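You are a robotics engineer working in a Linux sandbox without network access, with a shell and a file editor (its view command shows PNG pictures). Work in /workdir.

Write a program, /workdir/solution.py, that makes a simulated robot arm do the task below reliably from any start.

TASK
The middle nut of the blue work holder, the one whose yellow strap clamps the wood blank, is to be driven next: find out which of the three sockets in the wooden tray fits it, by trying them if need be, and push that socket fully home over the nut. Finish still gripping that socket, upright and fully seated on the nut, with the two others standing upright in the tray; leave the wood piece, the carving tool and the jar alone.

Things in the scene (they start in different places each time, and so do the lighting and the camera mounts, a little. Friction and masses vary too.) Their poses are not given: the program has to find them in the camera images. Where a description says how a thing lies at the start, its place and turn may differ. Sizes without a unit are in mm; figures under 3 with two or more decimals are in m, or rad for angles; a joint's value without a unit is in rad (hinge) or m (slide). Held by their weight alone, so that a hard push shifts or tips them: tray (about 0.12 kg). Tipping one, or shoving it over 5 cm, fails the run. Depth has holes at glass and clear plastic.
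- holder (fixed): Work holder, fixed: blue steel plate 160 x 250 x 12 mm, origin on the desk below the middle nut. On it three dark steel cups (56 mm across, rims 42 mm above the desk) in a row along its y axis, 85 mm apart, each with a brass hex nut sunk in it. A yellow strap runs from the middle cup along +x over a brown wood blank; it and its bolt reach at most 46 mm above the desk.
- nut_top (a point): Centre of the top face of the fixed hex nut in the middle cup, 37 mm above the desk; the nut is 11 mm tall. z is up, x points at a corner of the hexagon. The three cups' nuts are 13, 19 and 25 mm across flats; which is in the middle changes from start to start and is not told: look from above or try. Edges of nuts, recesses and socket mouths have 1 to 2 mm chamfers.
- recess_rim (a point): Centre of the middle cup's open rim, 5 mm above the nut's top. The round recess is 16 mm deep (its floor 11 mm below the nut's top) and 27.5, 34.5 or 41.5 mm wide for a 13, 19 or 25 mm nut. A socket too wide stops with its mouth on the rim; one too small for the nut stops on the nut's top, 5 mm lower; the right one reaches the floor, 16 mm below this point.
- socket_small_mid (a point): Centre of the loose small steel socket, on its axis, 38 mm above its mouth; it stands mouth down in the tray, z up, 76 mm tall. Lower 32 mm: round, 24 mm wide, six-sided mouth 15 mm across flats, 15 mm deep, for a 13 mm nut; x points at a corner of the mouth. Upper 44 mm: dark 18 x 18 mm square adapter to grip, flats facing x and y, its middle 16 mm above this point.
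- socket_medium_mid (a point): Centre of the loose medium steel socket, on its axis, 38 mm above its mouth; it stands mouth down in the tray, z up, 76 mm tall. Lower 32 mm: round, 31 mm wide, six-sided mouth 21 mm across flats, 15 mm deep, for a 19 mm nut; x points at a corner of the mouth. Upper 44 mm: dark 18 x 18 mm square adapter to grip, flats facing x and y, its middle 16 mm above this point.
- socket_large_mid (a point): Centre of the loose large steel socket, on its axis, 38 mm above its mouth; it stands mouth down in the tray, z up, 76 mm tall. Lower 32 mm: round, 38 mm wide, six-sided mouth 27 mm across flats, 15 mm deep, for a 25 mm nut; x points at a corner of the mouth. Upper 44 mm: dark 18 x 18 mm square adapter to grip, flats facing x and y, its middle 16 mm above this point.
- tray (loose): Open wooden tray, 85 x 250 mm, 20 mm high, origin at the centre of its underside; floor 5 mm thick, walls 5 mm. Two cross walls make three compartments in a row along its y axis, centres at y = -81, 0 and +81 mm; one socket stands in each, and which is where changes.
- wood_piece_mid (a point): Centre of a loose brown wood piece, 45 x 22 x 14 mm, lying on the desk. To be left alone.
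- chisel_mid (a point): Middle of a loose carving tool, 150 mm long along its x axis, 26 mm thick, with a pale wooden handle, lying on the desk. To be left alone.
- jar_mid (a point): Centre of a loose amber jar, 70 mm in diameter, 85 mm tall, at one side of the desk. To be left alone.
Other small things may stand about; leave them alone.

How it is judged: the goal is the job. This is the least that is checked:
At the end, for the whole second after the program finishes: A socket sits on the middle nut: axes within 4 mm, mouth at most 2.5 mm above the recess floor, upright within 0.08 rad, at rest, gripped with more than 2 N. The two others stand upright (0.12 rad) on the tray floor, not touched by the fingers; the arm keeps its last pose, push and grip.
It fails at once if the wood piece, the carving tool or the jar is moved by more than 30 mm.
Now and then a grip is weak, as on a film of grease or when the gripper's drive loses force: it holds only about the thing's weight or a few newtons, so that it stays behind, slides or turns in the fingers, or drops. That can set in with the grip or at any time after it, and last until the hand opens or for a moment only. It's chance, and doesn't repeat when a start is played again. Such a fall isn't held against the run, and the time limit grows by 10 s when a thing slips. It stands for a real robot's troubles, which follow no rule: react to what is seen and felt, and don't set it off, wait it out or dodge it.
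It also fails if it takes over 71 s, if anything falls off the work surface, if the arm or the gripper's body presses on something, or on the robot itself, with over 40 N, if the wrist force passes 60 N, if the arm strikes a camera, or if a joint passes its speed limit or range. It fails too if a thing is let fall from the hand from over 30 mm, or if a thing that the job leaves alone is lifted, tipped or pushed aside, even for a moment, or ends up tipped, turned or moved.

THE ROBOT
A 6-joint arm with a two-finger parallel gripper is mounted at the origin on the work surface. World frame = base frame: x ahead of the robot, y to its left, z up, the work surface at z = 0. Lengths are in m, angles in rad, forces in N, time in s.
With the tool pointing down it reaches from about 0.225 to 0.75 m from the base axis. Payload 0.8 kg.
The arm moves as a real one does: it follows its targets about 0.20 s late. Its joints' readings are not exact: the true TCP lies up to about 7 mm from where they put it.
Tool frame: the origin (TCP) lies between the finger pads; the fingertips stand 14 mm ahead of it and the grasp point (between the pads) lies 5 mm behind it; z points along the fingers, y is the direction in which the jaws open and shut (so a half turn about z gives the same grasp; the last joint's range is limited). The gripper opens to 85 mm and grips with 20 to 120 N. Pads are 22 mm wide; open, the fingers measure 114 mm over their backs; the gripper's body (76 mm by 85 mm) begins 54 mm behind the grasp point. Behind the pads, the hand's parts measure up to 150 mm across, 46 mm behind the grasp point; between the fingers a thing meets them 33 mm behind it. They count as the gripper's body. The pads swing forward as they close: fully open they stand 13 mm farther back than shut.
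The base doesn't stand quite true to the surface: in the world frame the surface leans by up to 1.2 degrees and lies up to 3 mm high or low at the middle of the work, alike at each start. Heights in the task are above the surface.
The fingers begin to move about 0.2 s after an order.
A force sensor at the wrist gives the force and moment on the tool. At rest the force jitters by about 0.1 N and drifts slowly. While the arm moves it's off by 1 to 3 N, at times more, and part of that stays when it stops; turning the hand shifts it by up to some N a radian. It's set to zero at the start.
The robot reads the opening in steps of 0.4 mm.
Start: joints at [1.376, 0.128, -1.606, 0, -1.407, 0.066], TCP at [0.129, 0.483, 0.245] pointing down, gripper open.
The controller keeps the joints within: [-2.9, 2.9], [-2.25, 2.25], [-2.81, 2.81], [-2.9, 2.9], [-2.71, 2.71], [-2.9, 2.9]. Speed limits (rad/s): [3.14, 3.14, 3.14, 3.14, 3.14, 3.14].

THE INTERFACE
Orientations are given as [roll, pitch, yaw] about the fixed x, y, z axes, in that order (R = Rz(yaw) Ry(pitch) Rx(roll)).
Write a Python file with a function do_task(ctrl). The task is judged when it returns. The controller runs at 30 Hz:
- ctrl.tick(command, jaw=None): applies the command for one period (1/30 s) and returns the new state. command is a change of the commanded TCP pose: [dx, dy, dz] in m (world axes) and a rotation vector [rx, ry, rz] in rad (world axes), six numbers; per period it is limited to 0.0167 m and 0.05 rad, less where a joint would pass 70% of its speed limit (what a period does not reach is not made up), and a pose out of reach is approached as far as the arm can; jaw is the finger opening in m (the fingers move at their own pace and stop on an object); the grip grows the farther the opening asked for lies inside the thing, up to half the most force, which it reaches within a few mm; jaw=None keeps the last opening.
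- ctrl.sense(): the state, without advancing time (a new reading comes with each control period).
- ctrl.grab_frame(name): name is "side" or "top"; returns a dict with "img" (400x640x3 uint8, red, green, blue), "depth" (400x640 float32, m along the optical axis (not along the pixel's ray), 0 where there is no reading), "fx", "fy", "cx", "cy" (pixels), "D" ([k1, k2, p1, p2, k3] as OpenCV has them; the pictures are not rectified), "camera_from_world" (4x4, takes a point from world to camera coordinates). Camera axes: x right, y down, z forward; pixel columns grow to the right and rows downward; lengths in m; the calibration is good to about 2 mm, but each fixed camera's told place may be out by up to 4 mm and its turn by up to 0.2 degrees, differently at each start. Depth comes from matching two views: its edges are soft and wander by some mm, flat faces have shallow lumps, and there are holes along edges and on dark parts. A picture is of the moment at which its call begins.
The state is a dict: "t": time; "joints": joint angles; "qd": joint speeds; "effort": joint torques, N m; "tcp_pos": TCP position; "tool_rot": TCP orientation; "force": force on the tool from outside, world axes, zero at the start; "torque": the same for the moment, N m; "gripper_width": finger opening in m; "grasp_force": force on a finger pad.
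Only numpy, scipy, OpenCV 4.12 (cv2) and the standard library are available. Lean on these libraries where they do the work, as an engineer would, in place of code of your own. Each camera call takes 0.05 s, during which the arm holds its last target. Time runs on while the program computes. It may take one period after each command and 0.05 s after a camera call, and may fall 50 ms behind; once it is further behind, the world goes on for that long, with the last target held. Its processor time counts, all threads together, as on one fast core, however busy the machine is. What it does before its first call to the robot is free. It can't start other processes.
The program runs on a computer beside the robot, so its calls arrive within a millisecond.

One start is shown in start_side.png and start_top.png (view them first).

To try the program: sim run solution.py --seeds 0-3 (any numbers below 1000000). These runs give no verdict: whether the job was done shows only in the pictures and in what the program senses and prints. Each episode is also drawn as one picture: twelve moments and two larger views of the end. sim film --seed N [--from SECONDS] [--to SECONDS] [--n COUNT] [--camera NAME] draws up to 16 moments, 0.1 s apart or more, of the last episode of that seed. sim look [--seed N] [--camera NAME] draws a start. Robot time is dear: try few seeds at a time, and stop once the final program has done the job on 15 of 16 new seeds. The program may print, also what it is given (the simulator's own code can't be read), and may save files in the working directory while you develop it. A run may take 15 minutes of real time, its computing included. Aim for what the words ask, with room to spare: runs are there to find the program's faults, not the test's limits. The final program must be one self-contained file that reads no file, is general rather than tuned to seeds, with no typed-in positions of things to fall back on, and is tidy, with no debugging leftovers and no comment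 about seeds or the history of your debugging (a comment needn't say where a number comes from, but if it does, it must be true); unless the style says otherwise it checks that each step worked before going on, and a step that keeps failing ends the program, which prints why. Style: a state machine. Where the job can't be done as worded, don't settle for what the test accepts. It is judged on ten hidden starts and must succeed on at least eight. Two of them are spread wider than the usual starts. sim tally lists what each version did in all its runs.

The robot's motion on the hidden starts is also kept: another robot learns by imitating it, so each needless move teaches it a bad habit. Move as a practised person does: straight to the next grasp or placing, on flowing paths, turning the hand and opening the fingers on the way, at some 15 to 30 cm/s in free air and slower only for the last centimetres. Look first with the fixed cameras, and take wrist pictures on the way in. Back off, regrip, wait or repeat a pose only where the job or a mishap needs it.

View /workdir/start_side.png

View /workdir/start_top.png

```bash
cd /workdir; ls -la; sim --help; sim run --help; nproc; python3 -c "import matplotlib; print(matplotlib.__version__)"
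```

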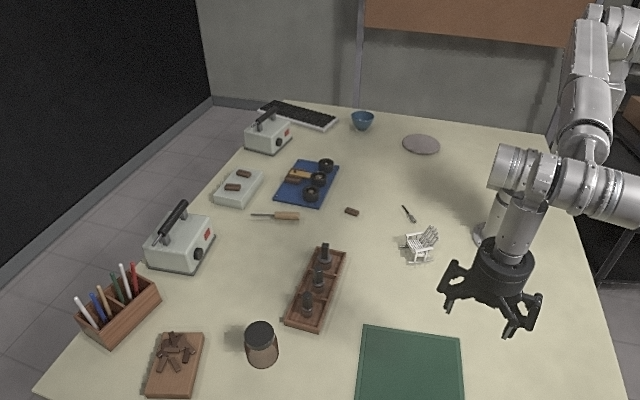

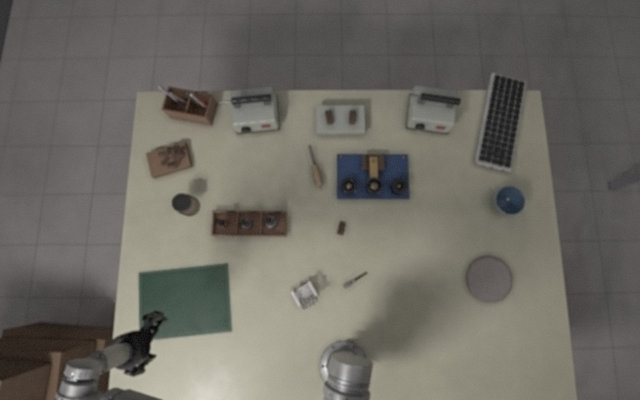

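```text
total 668
drwxr-xr-x  3 agent agent   4096 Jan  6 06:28 .
drwxr-xr-x 23 root  root    4096 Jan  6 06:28 ..
drwxr-xr-x  2 agent agent   4096 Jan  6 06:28 pics
-rw-r--r--  1 agent agent 370341 Jan  1  1970 start_side.png
-rw-r--r--  1 agent agent 295563 Jan  1  1970 start_top.png
usage: sim [-h] {run,look,film,tally} ...

positional arguments:
  {run,look,film,tally}

options:
  -h, --help            show this help message and exit
usage: sim run [-h] [--seeds SEEDS] [--film] program

positional arguments:
  program

options:
  -h, --help     show this help message and exit
  --seeds SEEDS
  --film
4
Traceback (most recent call last):
  File "<string>", line 1, in <module>
    import matplotlib; print(matplotlib.__version__)
    ^^^^^^^^^^^^^^^^^
ModuleNotFoundError: No module named 'matplotlib'
```

```bash
cd /workdir; mkdir -p dev data; cat > dev/grab.py <<'E'
import numpy as np, pickle, time, os
def do_task(ctrl):
    s=ctrl.sense(); print(s)
    fr={n:[ctrl.grab_frame(n) for i in range(4)] for n in ("top","side")}
    for n in fr:
        f=fr[n][0]; print(n,{k:v for k,v in f.items() if k not in('img','depth')}); print(np.linalg.inv(f['camera_from_world']))
    k=0
    while os.path.exists(f'/workdir/data/f{k}.pkl'): k+=1
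    pickle.dump(fr,open(f'/workdir/data/f{k}.pkl','wb')); print('saved',k, ctrl.sense()['t'])
E
sim run dev/grab.py --seeds 0; ls data pics; sim look --help; sim film --help
```

```text
seed 0: ran (1.7 s)
  peaks (forces smoothed over 0.04 s; joint_speed as a share of its limit): {'wrist_N': 0.04, 'joint_speed': 0.0}
  printed:
    {'t': 0.0, 'joints': array([ 1.37569145e+00,  1.28227245e-01, -1.60730506e+00,  1.38850043e-04,
           -1.40699180e+00,  6.58905421e-02]), 'qd': array([ 0.0012226 , -0.00099148, -0.00261272, -0.0010134 , -0.00240714,
           -0.00039966]), 'effort': array([ 8.94218085e-02, -1.78461220e+01,  1.27190257e+01, -5.30154730e-01,
           -2.84254827e-03,  7.50645953e-03]), 'tcp_pos': array([0.12884228, 0.48278554, 0.24485727]), 'tool_rot': array([-3.14151712e+00,  9.38437805e-04,  1.30997824e+00]), 'force': array([0., 0., 0.]), 'torque': array([-8.58500131e-05, -1.20793711e-03,  7.30693721e-04]), 'grasp_force': 0.0, 'gripper_width': 0.08536}
    top {'fx': 355.2011550472833, 'fy': 355.2011550472833, 'cx': 328.40078895640056, 'cy': 198.68830969125605, 'D': array([-0.0279296,  0.       ,  0.       ,  0.       ,  0.       ]), 'camera_from_world': array([[-0.0058597 , -0.99997363, -0.0042895 ,  0.03561546],
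           [-0.97994709,  0.00659662, -0.19914865,  0.54151823],
           [ 0.1991717 ,  0.00303653, -0.9799599 ,  1.08794778],
           [ 0.        ,  0.        ,  0.        ,  1.        ]])}
    [[-0.0058597  -0.97994709  0.1991717   0.3141795 ]
     [-0.99997363  0.00659662  0.00303653  0.02873875]
     [-0.0042895  -0.19914865 -0.9799599   1.1741406 ]
     [ 0.          0.          0.          1.        ]]
    side {'fx': 383.32139433153077, 'fy': 383.32139433153077, 'cx': 321.9500286600329, 'cy': 198.73780142314226, 'D': array([-0.07695146,  0.        ,  0.        ,  0.        ,  0.        ]), 'camera_from_world': array([[-0.95200332, -0.30598637,  0.00787571,  0.52752232],
           [-0.19809974,  0.59631715, -0.77792182,  0.12989411],
           [ 0.23333705, -0.74214432, -0.62831172,  1.07735283],
           [ 0.        ,  0.        ,  0.        ,  1.        ]])}
    [[-0.95200332 -0.19809974  0.23333705  0.27654866]
     [-0.30598637  0.59631715 -0.74214432  0.88350784]
     [ 0.00787571 -0.77792182 -0.62831172  0.77380626]
     [ 0.          0.          0.          1.        ]]
    saved 0 0.4
1 run
data:
f0.pkl

pics:
usage: sim look [-h] [--seed SEED] [--camera CAMERA]

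options:
  -h, --help       show this help message and exit
  --seed SEED
  --camera CAMERA
usage: sim film [-h] [--seed SEED] [--from START] [--to STOP] [--n N]
                [--camera CAMERA]

options:
  -h, --help       show this help message and exit
  --seed SEED
  --from START
  --to STOP
  --n N
  --camera CAMERA
```

```bash
cd /workdir; sim run dev/grab.py --seeds 1-7 | grep -E "seed|saved|^ +\[\[? ?-?[0-9]" | grep -E "seed|saved"; cat > dev/v.py <<'E'
import pickle,numpy as np,cv2,sys
def ortho(fs,x0,x1,y0,y1,z,res=0.001):
    f=fs[0]; img=np.mean([g['img'] for g in fs],0).astype(np.uint8)
    X,Y=np.meshgrid(np.arange(x1,x0,-res),np.arange(y1,y0,-res),indexing='ij')
    P=np.stack([X,Y,np.full_like(X,z)],-1).reshape(-1,3)
    T=f['camera_from_world'];c=P@T[:3,:3].T+T[:3,3]
    u=c[:,:2]/c[:,2:];u=u*(1+f['D'][0]*(u**2).sum(1,keepdims=True))
    return cv2.remap(img,(u[:,0]*f['fx']+f['cx']).reshape(X.shape).astype('f4'),(u[:,1]*f['fy']+f['cy']).reshape(X.shape).astype('f4'),cv2.INTER_CUBIC)
if __name__=='__main__':
    ims=[]
    for k in range(8):
        fr=pickle.load(open(f'data/f{k}.pkl','rb'))
        ims.append(np.vstack([fr['top'][0]['img'],fr['side'][0]['img']]))
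    cv2.imwrite('pics/a.png',np.hstack(ims[1:4])[...,::-1]);cv2.imwrite('pics/b.png',np.hstack(ims[4:7])[...,::-1])
E
python3 dev/v.py
```

View /workdir/pics/a.png

View /workdir/pics/b.png

```text
seed 1: ran (1.7 s)
    saved 4 0.4
seed 2: ran (1.7 s)
    saved 3 0.4
seed 3: ran (1.7 s)
    saved 2 0.4
seed 4: ran (1.7 s)
    saved 1 0.4
seed 5: ran (1.7 s)
    saved 5 0.4
seed 6: ran (1.7 s)
    saved 6 0.4
seed 7: ran (1.7 s)
    saved 7 0.4
```

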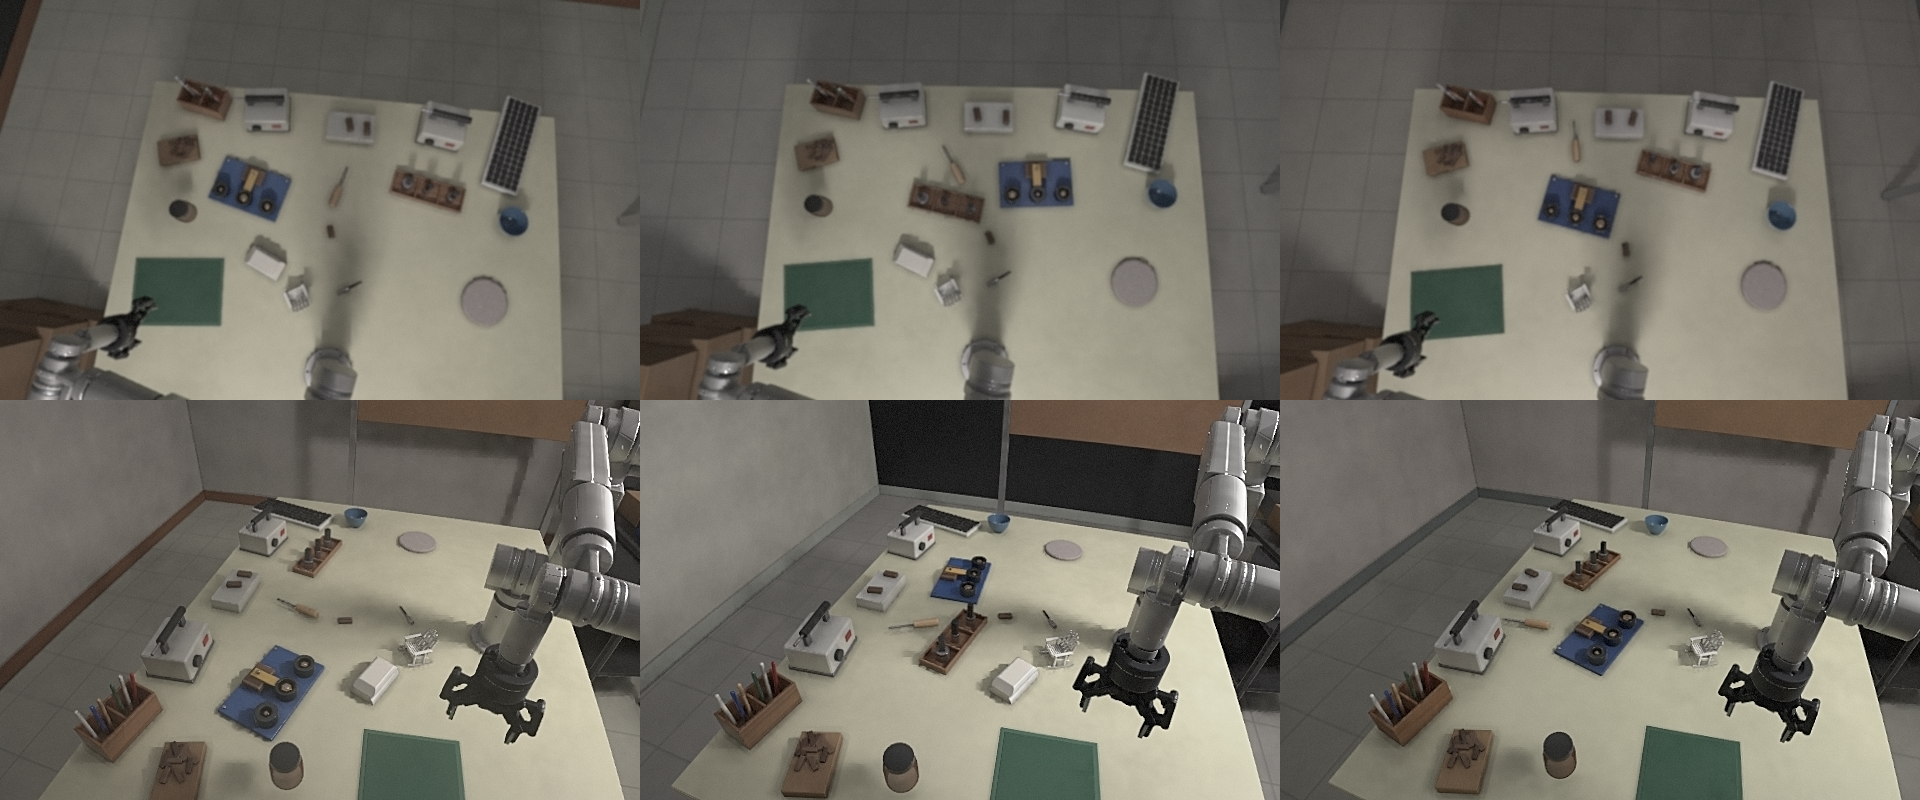

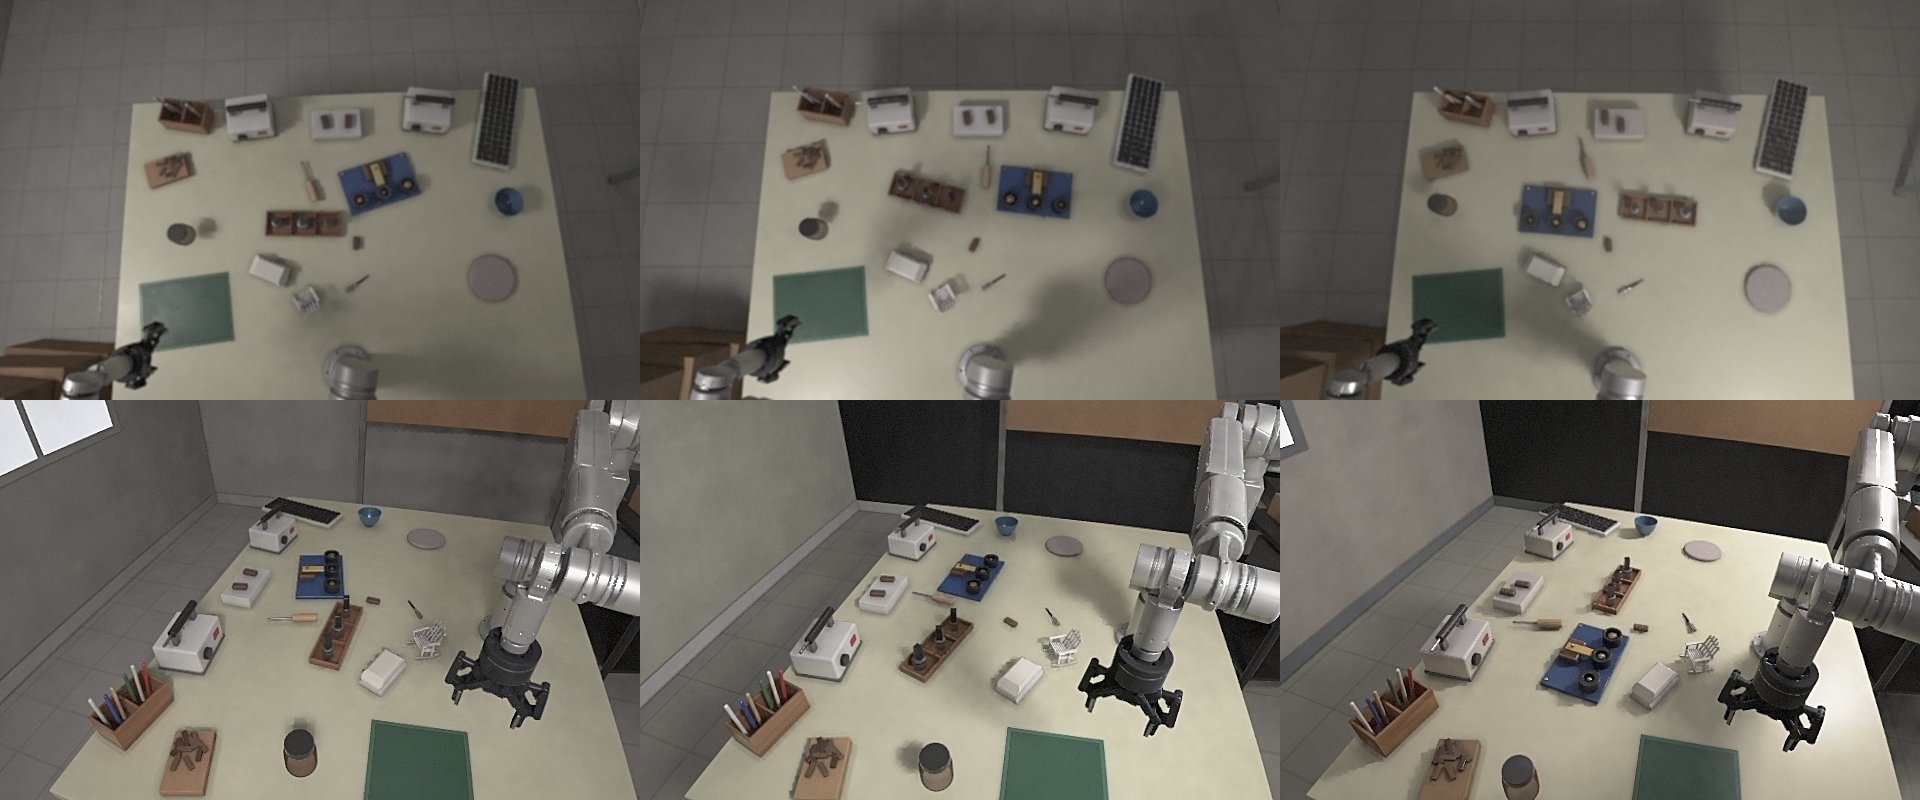

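```bash
cd /workdir; cat > dev/v2.py <<'E'
import pickle,numpy as np,cv2,sys
C={0:dict(top=[(373,177),(250,222)],side=[(305,183),(315,287)]),
1:dict(top=[(250,187),(428,189)],side=[(272,290),(318,153)]),
2:dict(top=[(396,183),(306,200)],side=[(322,178),(313,238)]),
3:dict(top=[(300,205),(393,169)],side=[(316,238),(312,167)])}
for n in('top','side'):
  rows=[]
  for k in C:
    fr=pickle.load(open(f'data/f{k}.pkl','rb'));r=[]
    for (u,v) in C[k][n]:
        h=48
        img=np.mean([g['img'] for g in fr[n]],0)[v-h:v+h,u-h:u+h]
        img=np.clip(255*(img/200)**0.7,0,255).astype('u1')
        r.append(cv2.resize(img[...,::-1],None,fx=5,fy=5,interpolation=cv2.INTER_CUBIC))
        f=fr[n][0];d=f['depth'];V,U=np.mgrid[:400,:640]
        p=cv2.undistortPoints(np.stack([U,V],-1).reshape(-1,1,2).astype('f4'),np.array([[f['fx'],0,f['cx']],[0,f['fy'],f['cy']],[0,0,1]]),f['D']).reshape(400,640,2)
        T=np.linalg.inv(f['camera_from_world']);P=np.dstack([p*d[...,None],d])@T[:3,:3].T+T[:3,3]
        z=cv2.applyColorMap(np.clip((P[...,2]+.01)/.1*255,0,255).astype('u1'),cv2.COLORMAP_JET);z[d==0]=0
        r.append(cv2.resize(z[v-h:v+h,u-h:u+h],None,fx=5,fy=5,interpolation=cv2.INTER_NEAREST))
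    rows.append(np.hstack(r))
  cv2.imwrite(f'pics/z{n}.png',np.vstack(rows))
fr=pickle.load(open(f'data/f0.pkl','rb'))
for n in fr:
  print(np.std([g['img'][150:250,300:450].astype(float) for g in fr[n]],0,ddof=1).mean(), np.median(np.std([g['depth'][150:250,300:450].astype(float) for g in fr[n]],0,ddof=1)))
E
python3 dev/v2.py
```

View /workdir/pics/ztop.png

View /workdir/pics/zside.png

```text
1.3543426265089562 0.0022966444501553262
1.6920653687522393 0.002831781723685168
```

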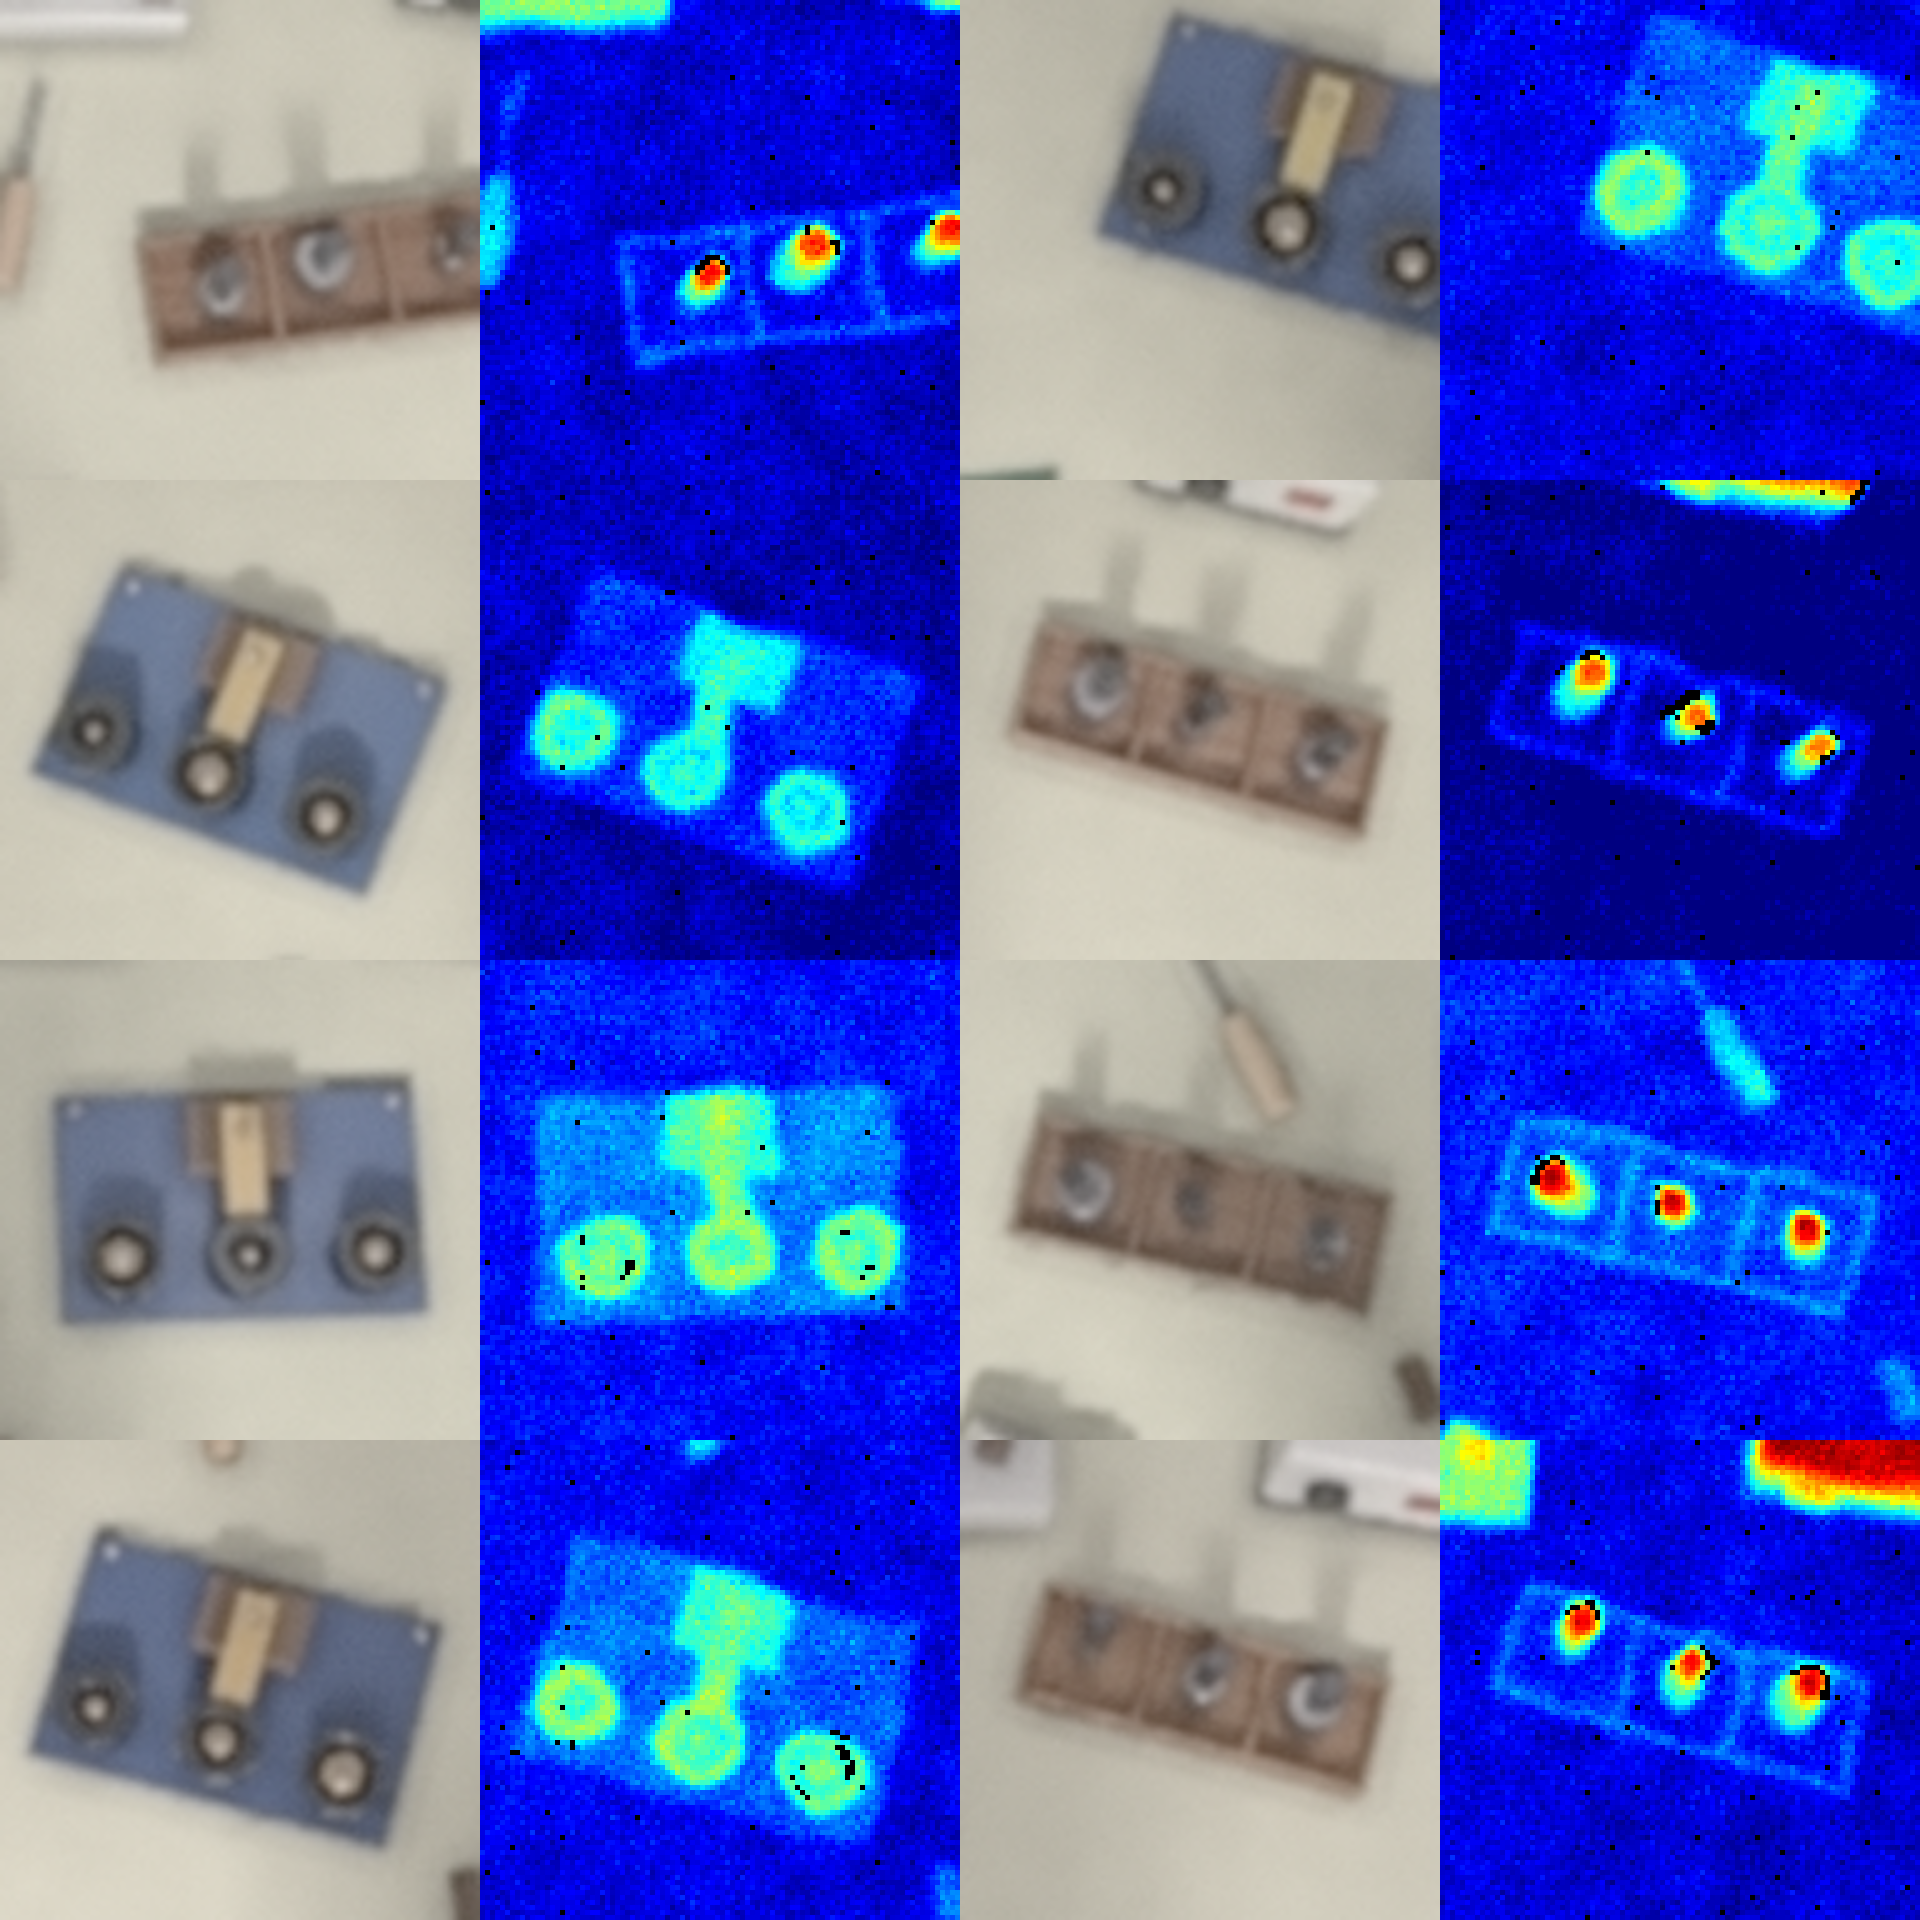

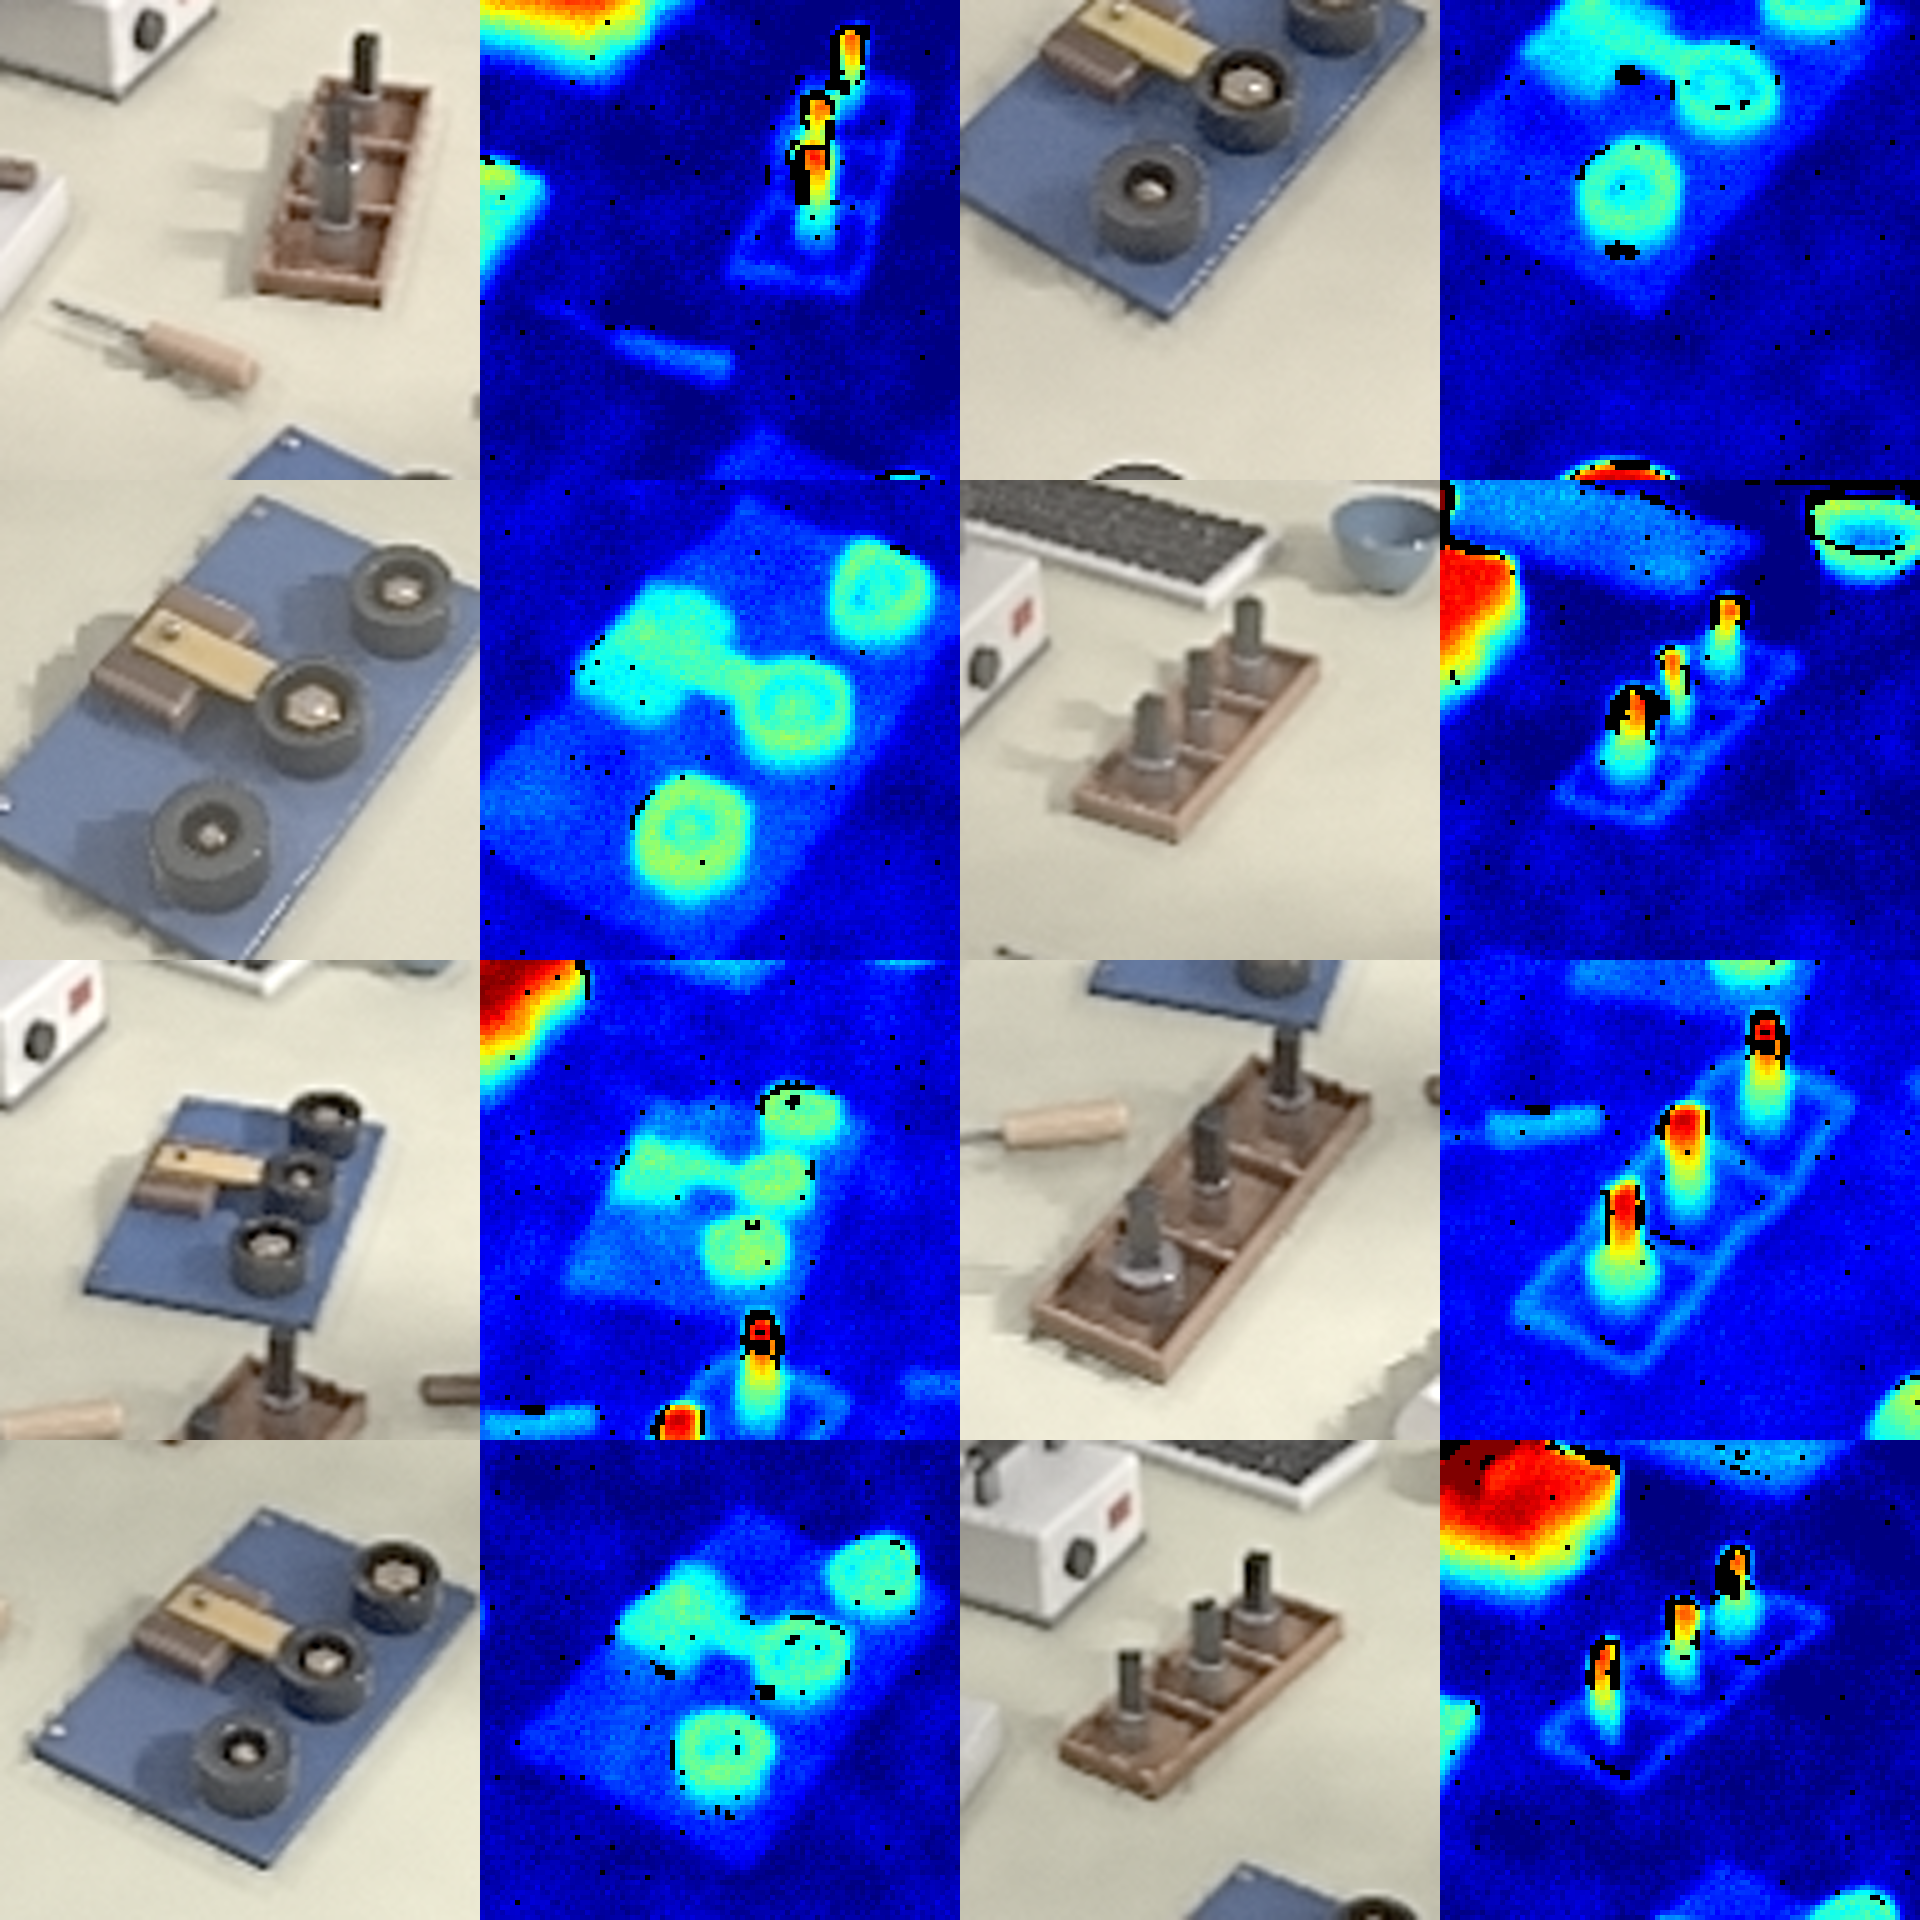

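```bash
cd /workdir; cat > dev/v3.py <<'E'
import pickle,numpy as np,cv2,sys
np.set_printoptions(precision=2,suppress=True)
def cloud(fs):
    f=fs[0];D=np.array([g['depth'] for g in fs]);n=(D>0).sum(0);d=D.sum(0)/np.maximum(n,1)
    V,U=np.mgrid[:400,:640]
    p=cv2.undistortPoints(np.stack([U,V],-1).reshape(-1,1,2).astype('f4'),np.array([[f['fx'],0,f['cx']],[0,f['fy'],f['cy']],[0,0,1]]),f['D']).reshape(400,640,2)
    T=np.linalg.inv(f['camera_from_world']);return np.dstack([p*d[...,None],d])@T[:3,:3].T+T[:3,3]
ims=[]
for k in range(8):
  fr=pickle.load(open(f'data/f{k}.pkl','rb'));r=[]
  for n in fr:
    P=cloud(fr[n]);m=(P[...,0]>.2)&(P[...,0]<.75)&(abs(P[...,1])<.45)&(abs(P[...,2])<.03)
    Q=P[m];A=np.c_[Q[:,0]-.5,Q[:,1],np.ones(len(Q))];w=np.ones(len(Q),bool)
    for t in(.01,.006,.004,.004,.004):
        c=np.linalg.lstsq(A[w],Q[w,2],rcond=None)[0];w=abs(A@c-Q[:,2])<t
    print(k,n,c*1000,np.std((A@c-Q[:,2])[w])*1000,np.linalg.inv(fr[n][0]['camera_from_world'])[:3,3],fr[n][0]['fx'],fr[n][0]['D'][0])
    h=P[...,2]-(P[...,0]-.5)*c[0]-P[...,1]*c[1]-c[2]
    r.append(cv2.applyColorMap(np.clip((h+.008)/.016*255,0,255).astype('u1'),cv2.COLORMAP_JET))
  ims.append(np.vstack(r))
cv2.imwrite('pics/a.png',np.hstack(ims[:3]))
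C={0:[(318,182)],1:[(318,150)],2:[(313,232)],3:[(312,163)],4:[(337,228)],5:[(296,240)],6:[(338,180)]}
r=[]
for k in range(1,7):
    fr=pickle.load(open(f'data/f{k}.pkl','rb'));u,v=C[k][0]
    img=np.mean([g['img'] for g in fr['side']],0)[v-38:v+38,u-30:u+30]
    img=np.clip(255*(img/150)**0.8,0,255).astype('u1')
    r.append(cv2.resize(img[...,::-1],None,fx=10,fy=10,interpolation=cv2.INTER_NEAREST))
cv2.imwrite('pics/b.png',np.vstack([np.hstack(r[:3]),np.hstack(r[3:])]))
E
python3 dev/v3.py
```

View /workdir/pics/a.png

View /workdir/pics/b.png

```text
0 top [ 5.6   7.5  -2.22] 1.6353158240795949 [0.31 0.03 1.17] 355.2011550472833 -0.027929599482733655
0 side [ 1.4   7.1  -7.74] 1.6039391940323147 [0.28 0.88 0.77] 383.32139433153077 -0.0769514560313593
1 top [ 5.02  8.45 -8.52] 1.6705756129465577 [0.3  0.03 1.2 ] 355.2011550472833 -0.027929599482733655
1 side [ 1.79  6.67 -4.95] 1.6012983297668357 [0.29 0.87 0.8 ] 383.32139433153077 -0.0769514560313593
2 top [6.07 3.85 3.4 ] 1.6736054403697418 [0.32 0.04 1.2 ] 355.2011550472833 -0.027929599482733655
2 side [3.57 1.99 0.1 ] 1.648297322007608 [0.26 0.91 0.77] 383.32139433153077 -0.0769514560313593
3 top [ 6.56  5.93 -0.57] 1.6748529479055436 [0.31 0.06 1.2 ] 355.2011550472833 -0.027929599482733655
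3 side [ 5.93  6.53 -7.06] 1.65869122028998 [0.27 0.9  0.81] 383.32139433153077 -0.0769514560313593
4 top [ 2.5   8.66 -3.73] 1.6712670885640284 [0.3  0.04 1.2 ] 355.2011550472833 -0.027929599482733655
4 side [ 3.28  3.37 -2.71] 1.6733820416952485 [0.28 0.9  0.79] 383.32139433153077 -0.0769514560313593
5 top [ 3.94  6.38 -6.33] 1.7124336919300274 [0.31 0.05 1.19] 355.2011550472833 -0.027929599482733655
5 side [ 3.82  7.51 -2.09] 1.6494542340179414 [0.26 0.9  0.79] 383.32139433153077 -0.0769514560313593
6 top [5.26 5.61 2.58] 1.621544829612069 [0.34 0.02 1.19] 355.2011550472833 -0.027929599482733655
6 side [ 6.03  4.69 -1.56] 1.6659490206558998 [0.28 0.88 0.79] 383.32139433153077 -0.0769514560313593
7 top [7.73 6.07 3.63] 1.6523072245093913 [0.3  0.03 1.18] 355.2011550472833 -0.027929599482733655
7 side [ 3.46  4.79 -1.28] 1.681736451000888 [0.26 0.88 0.79] 383.32139433153077 -0.0769514560313593
```

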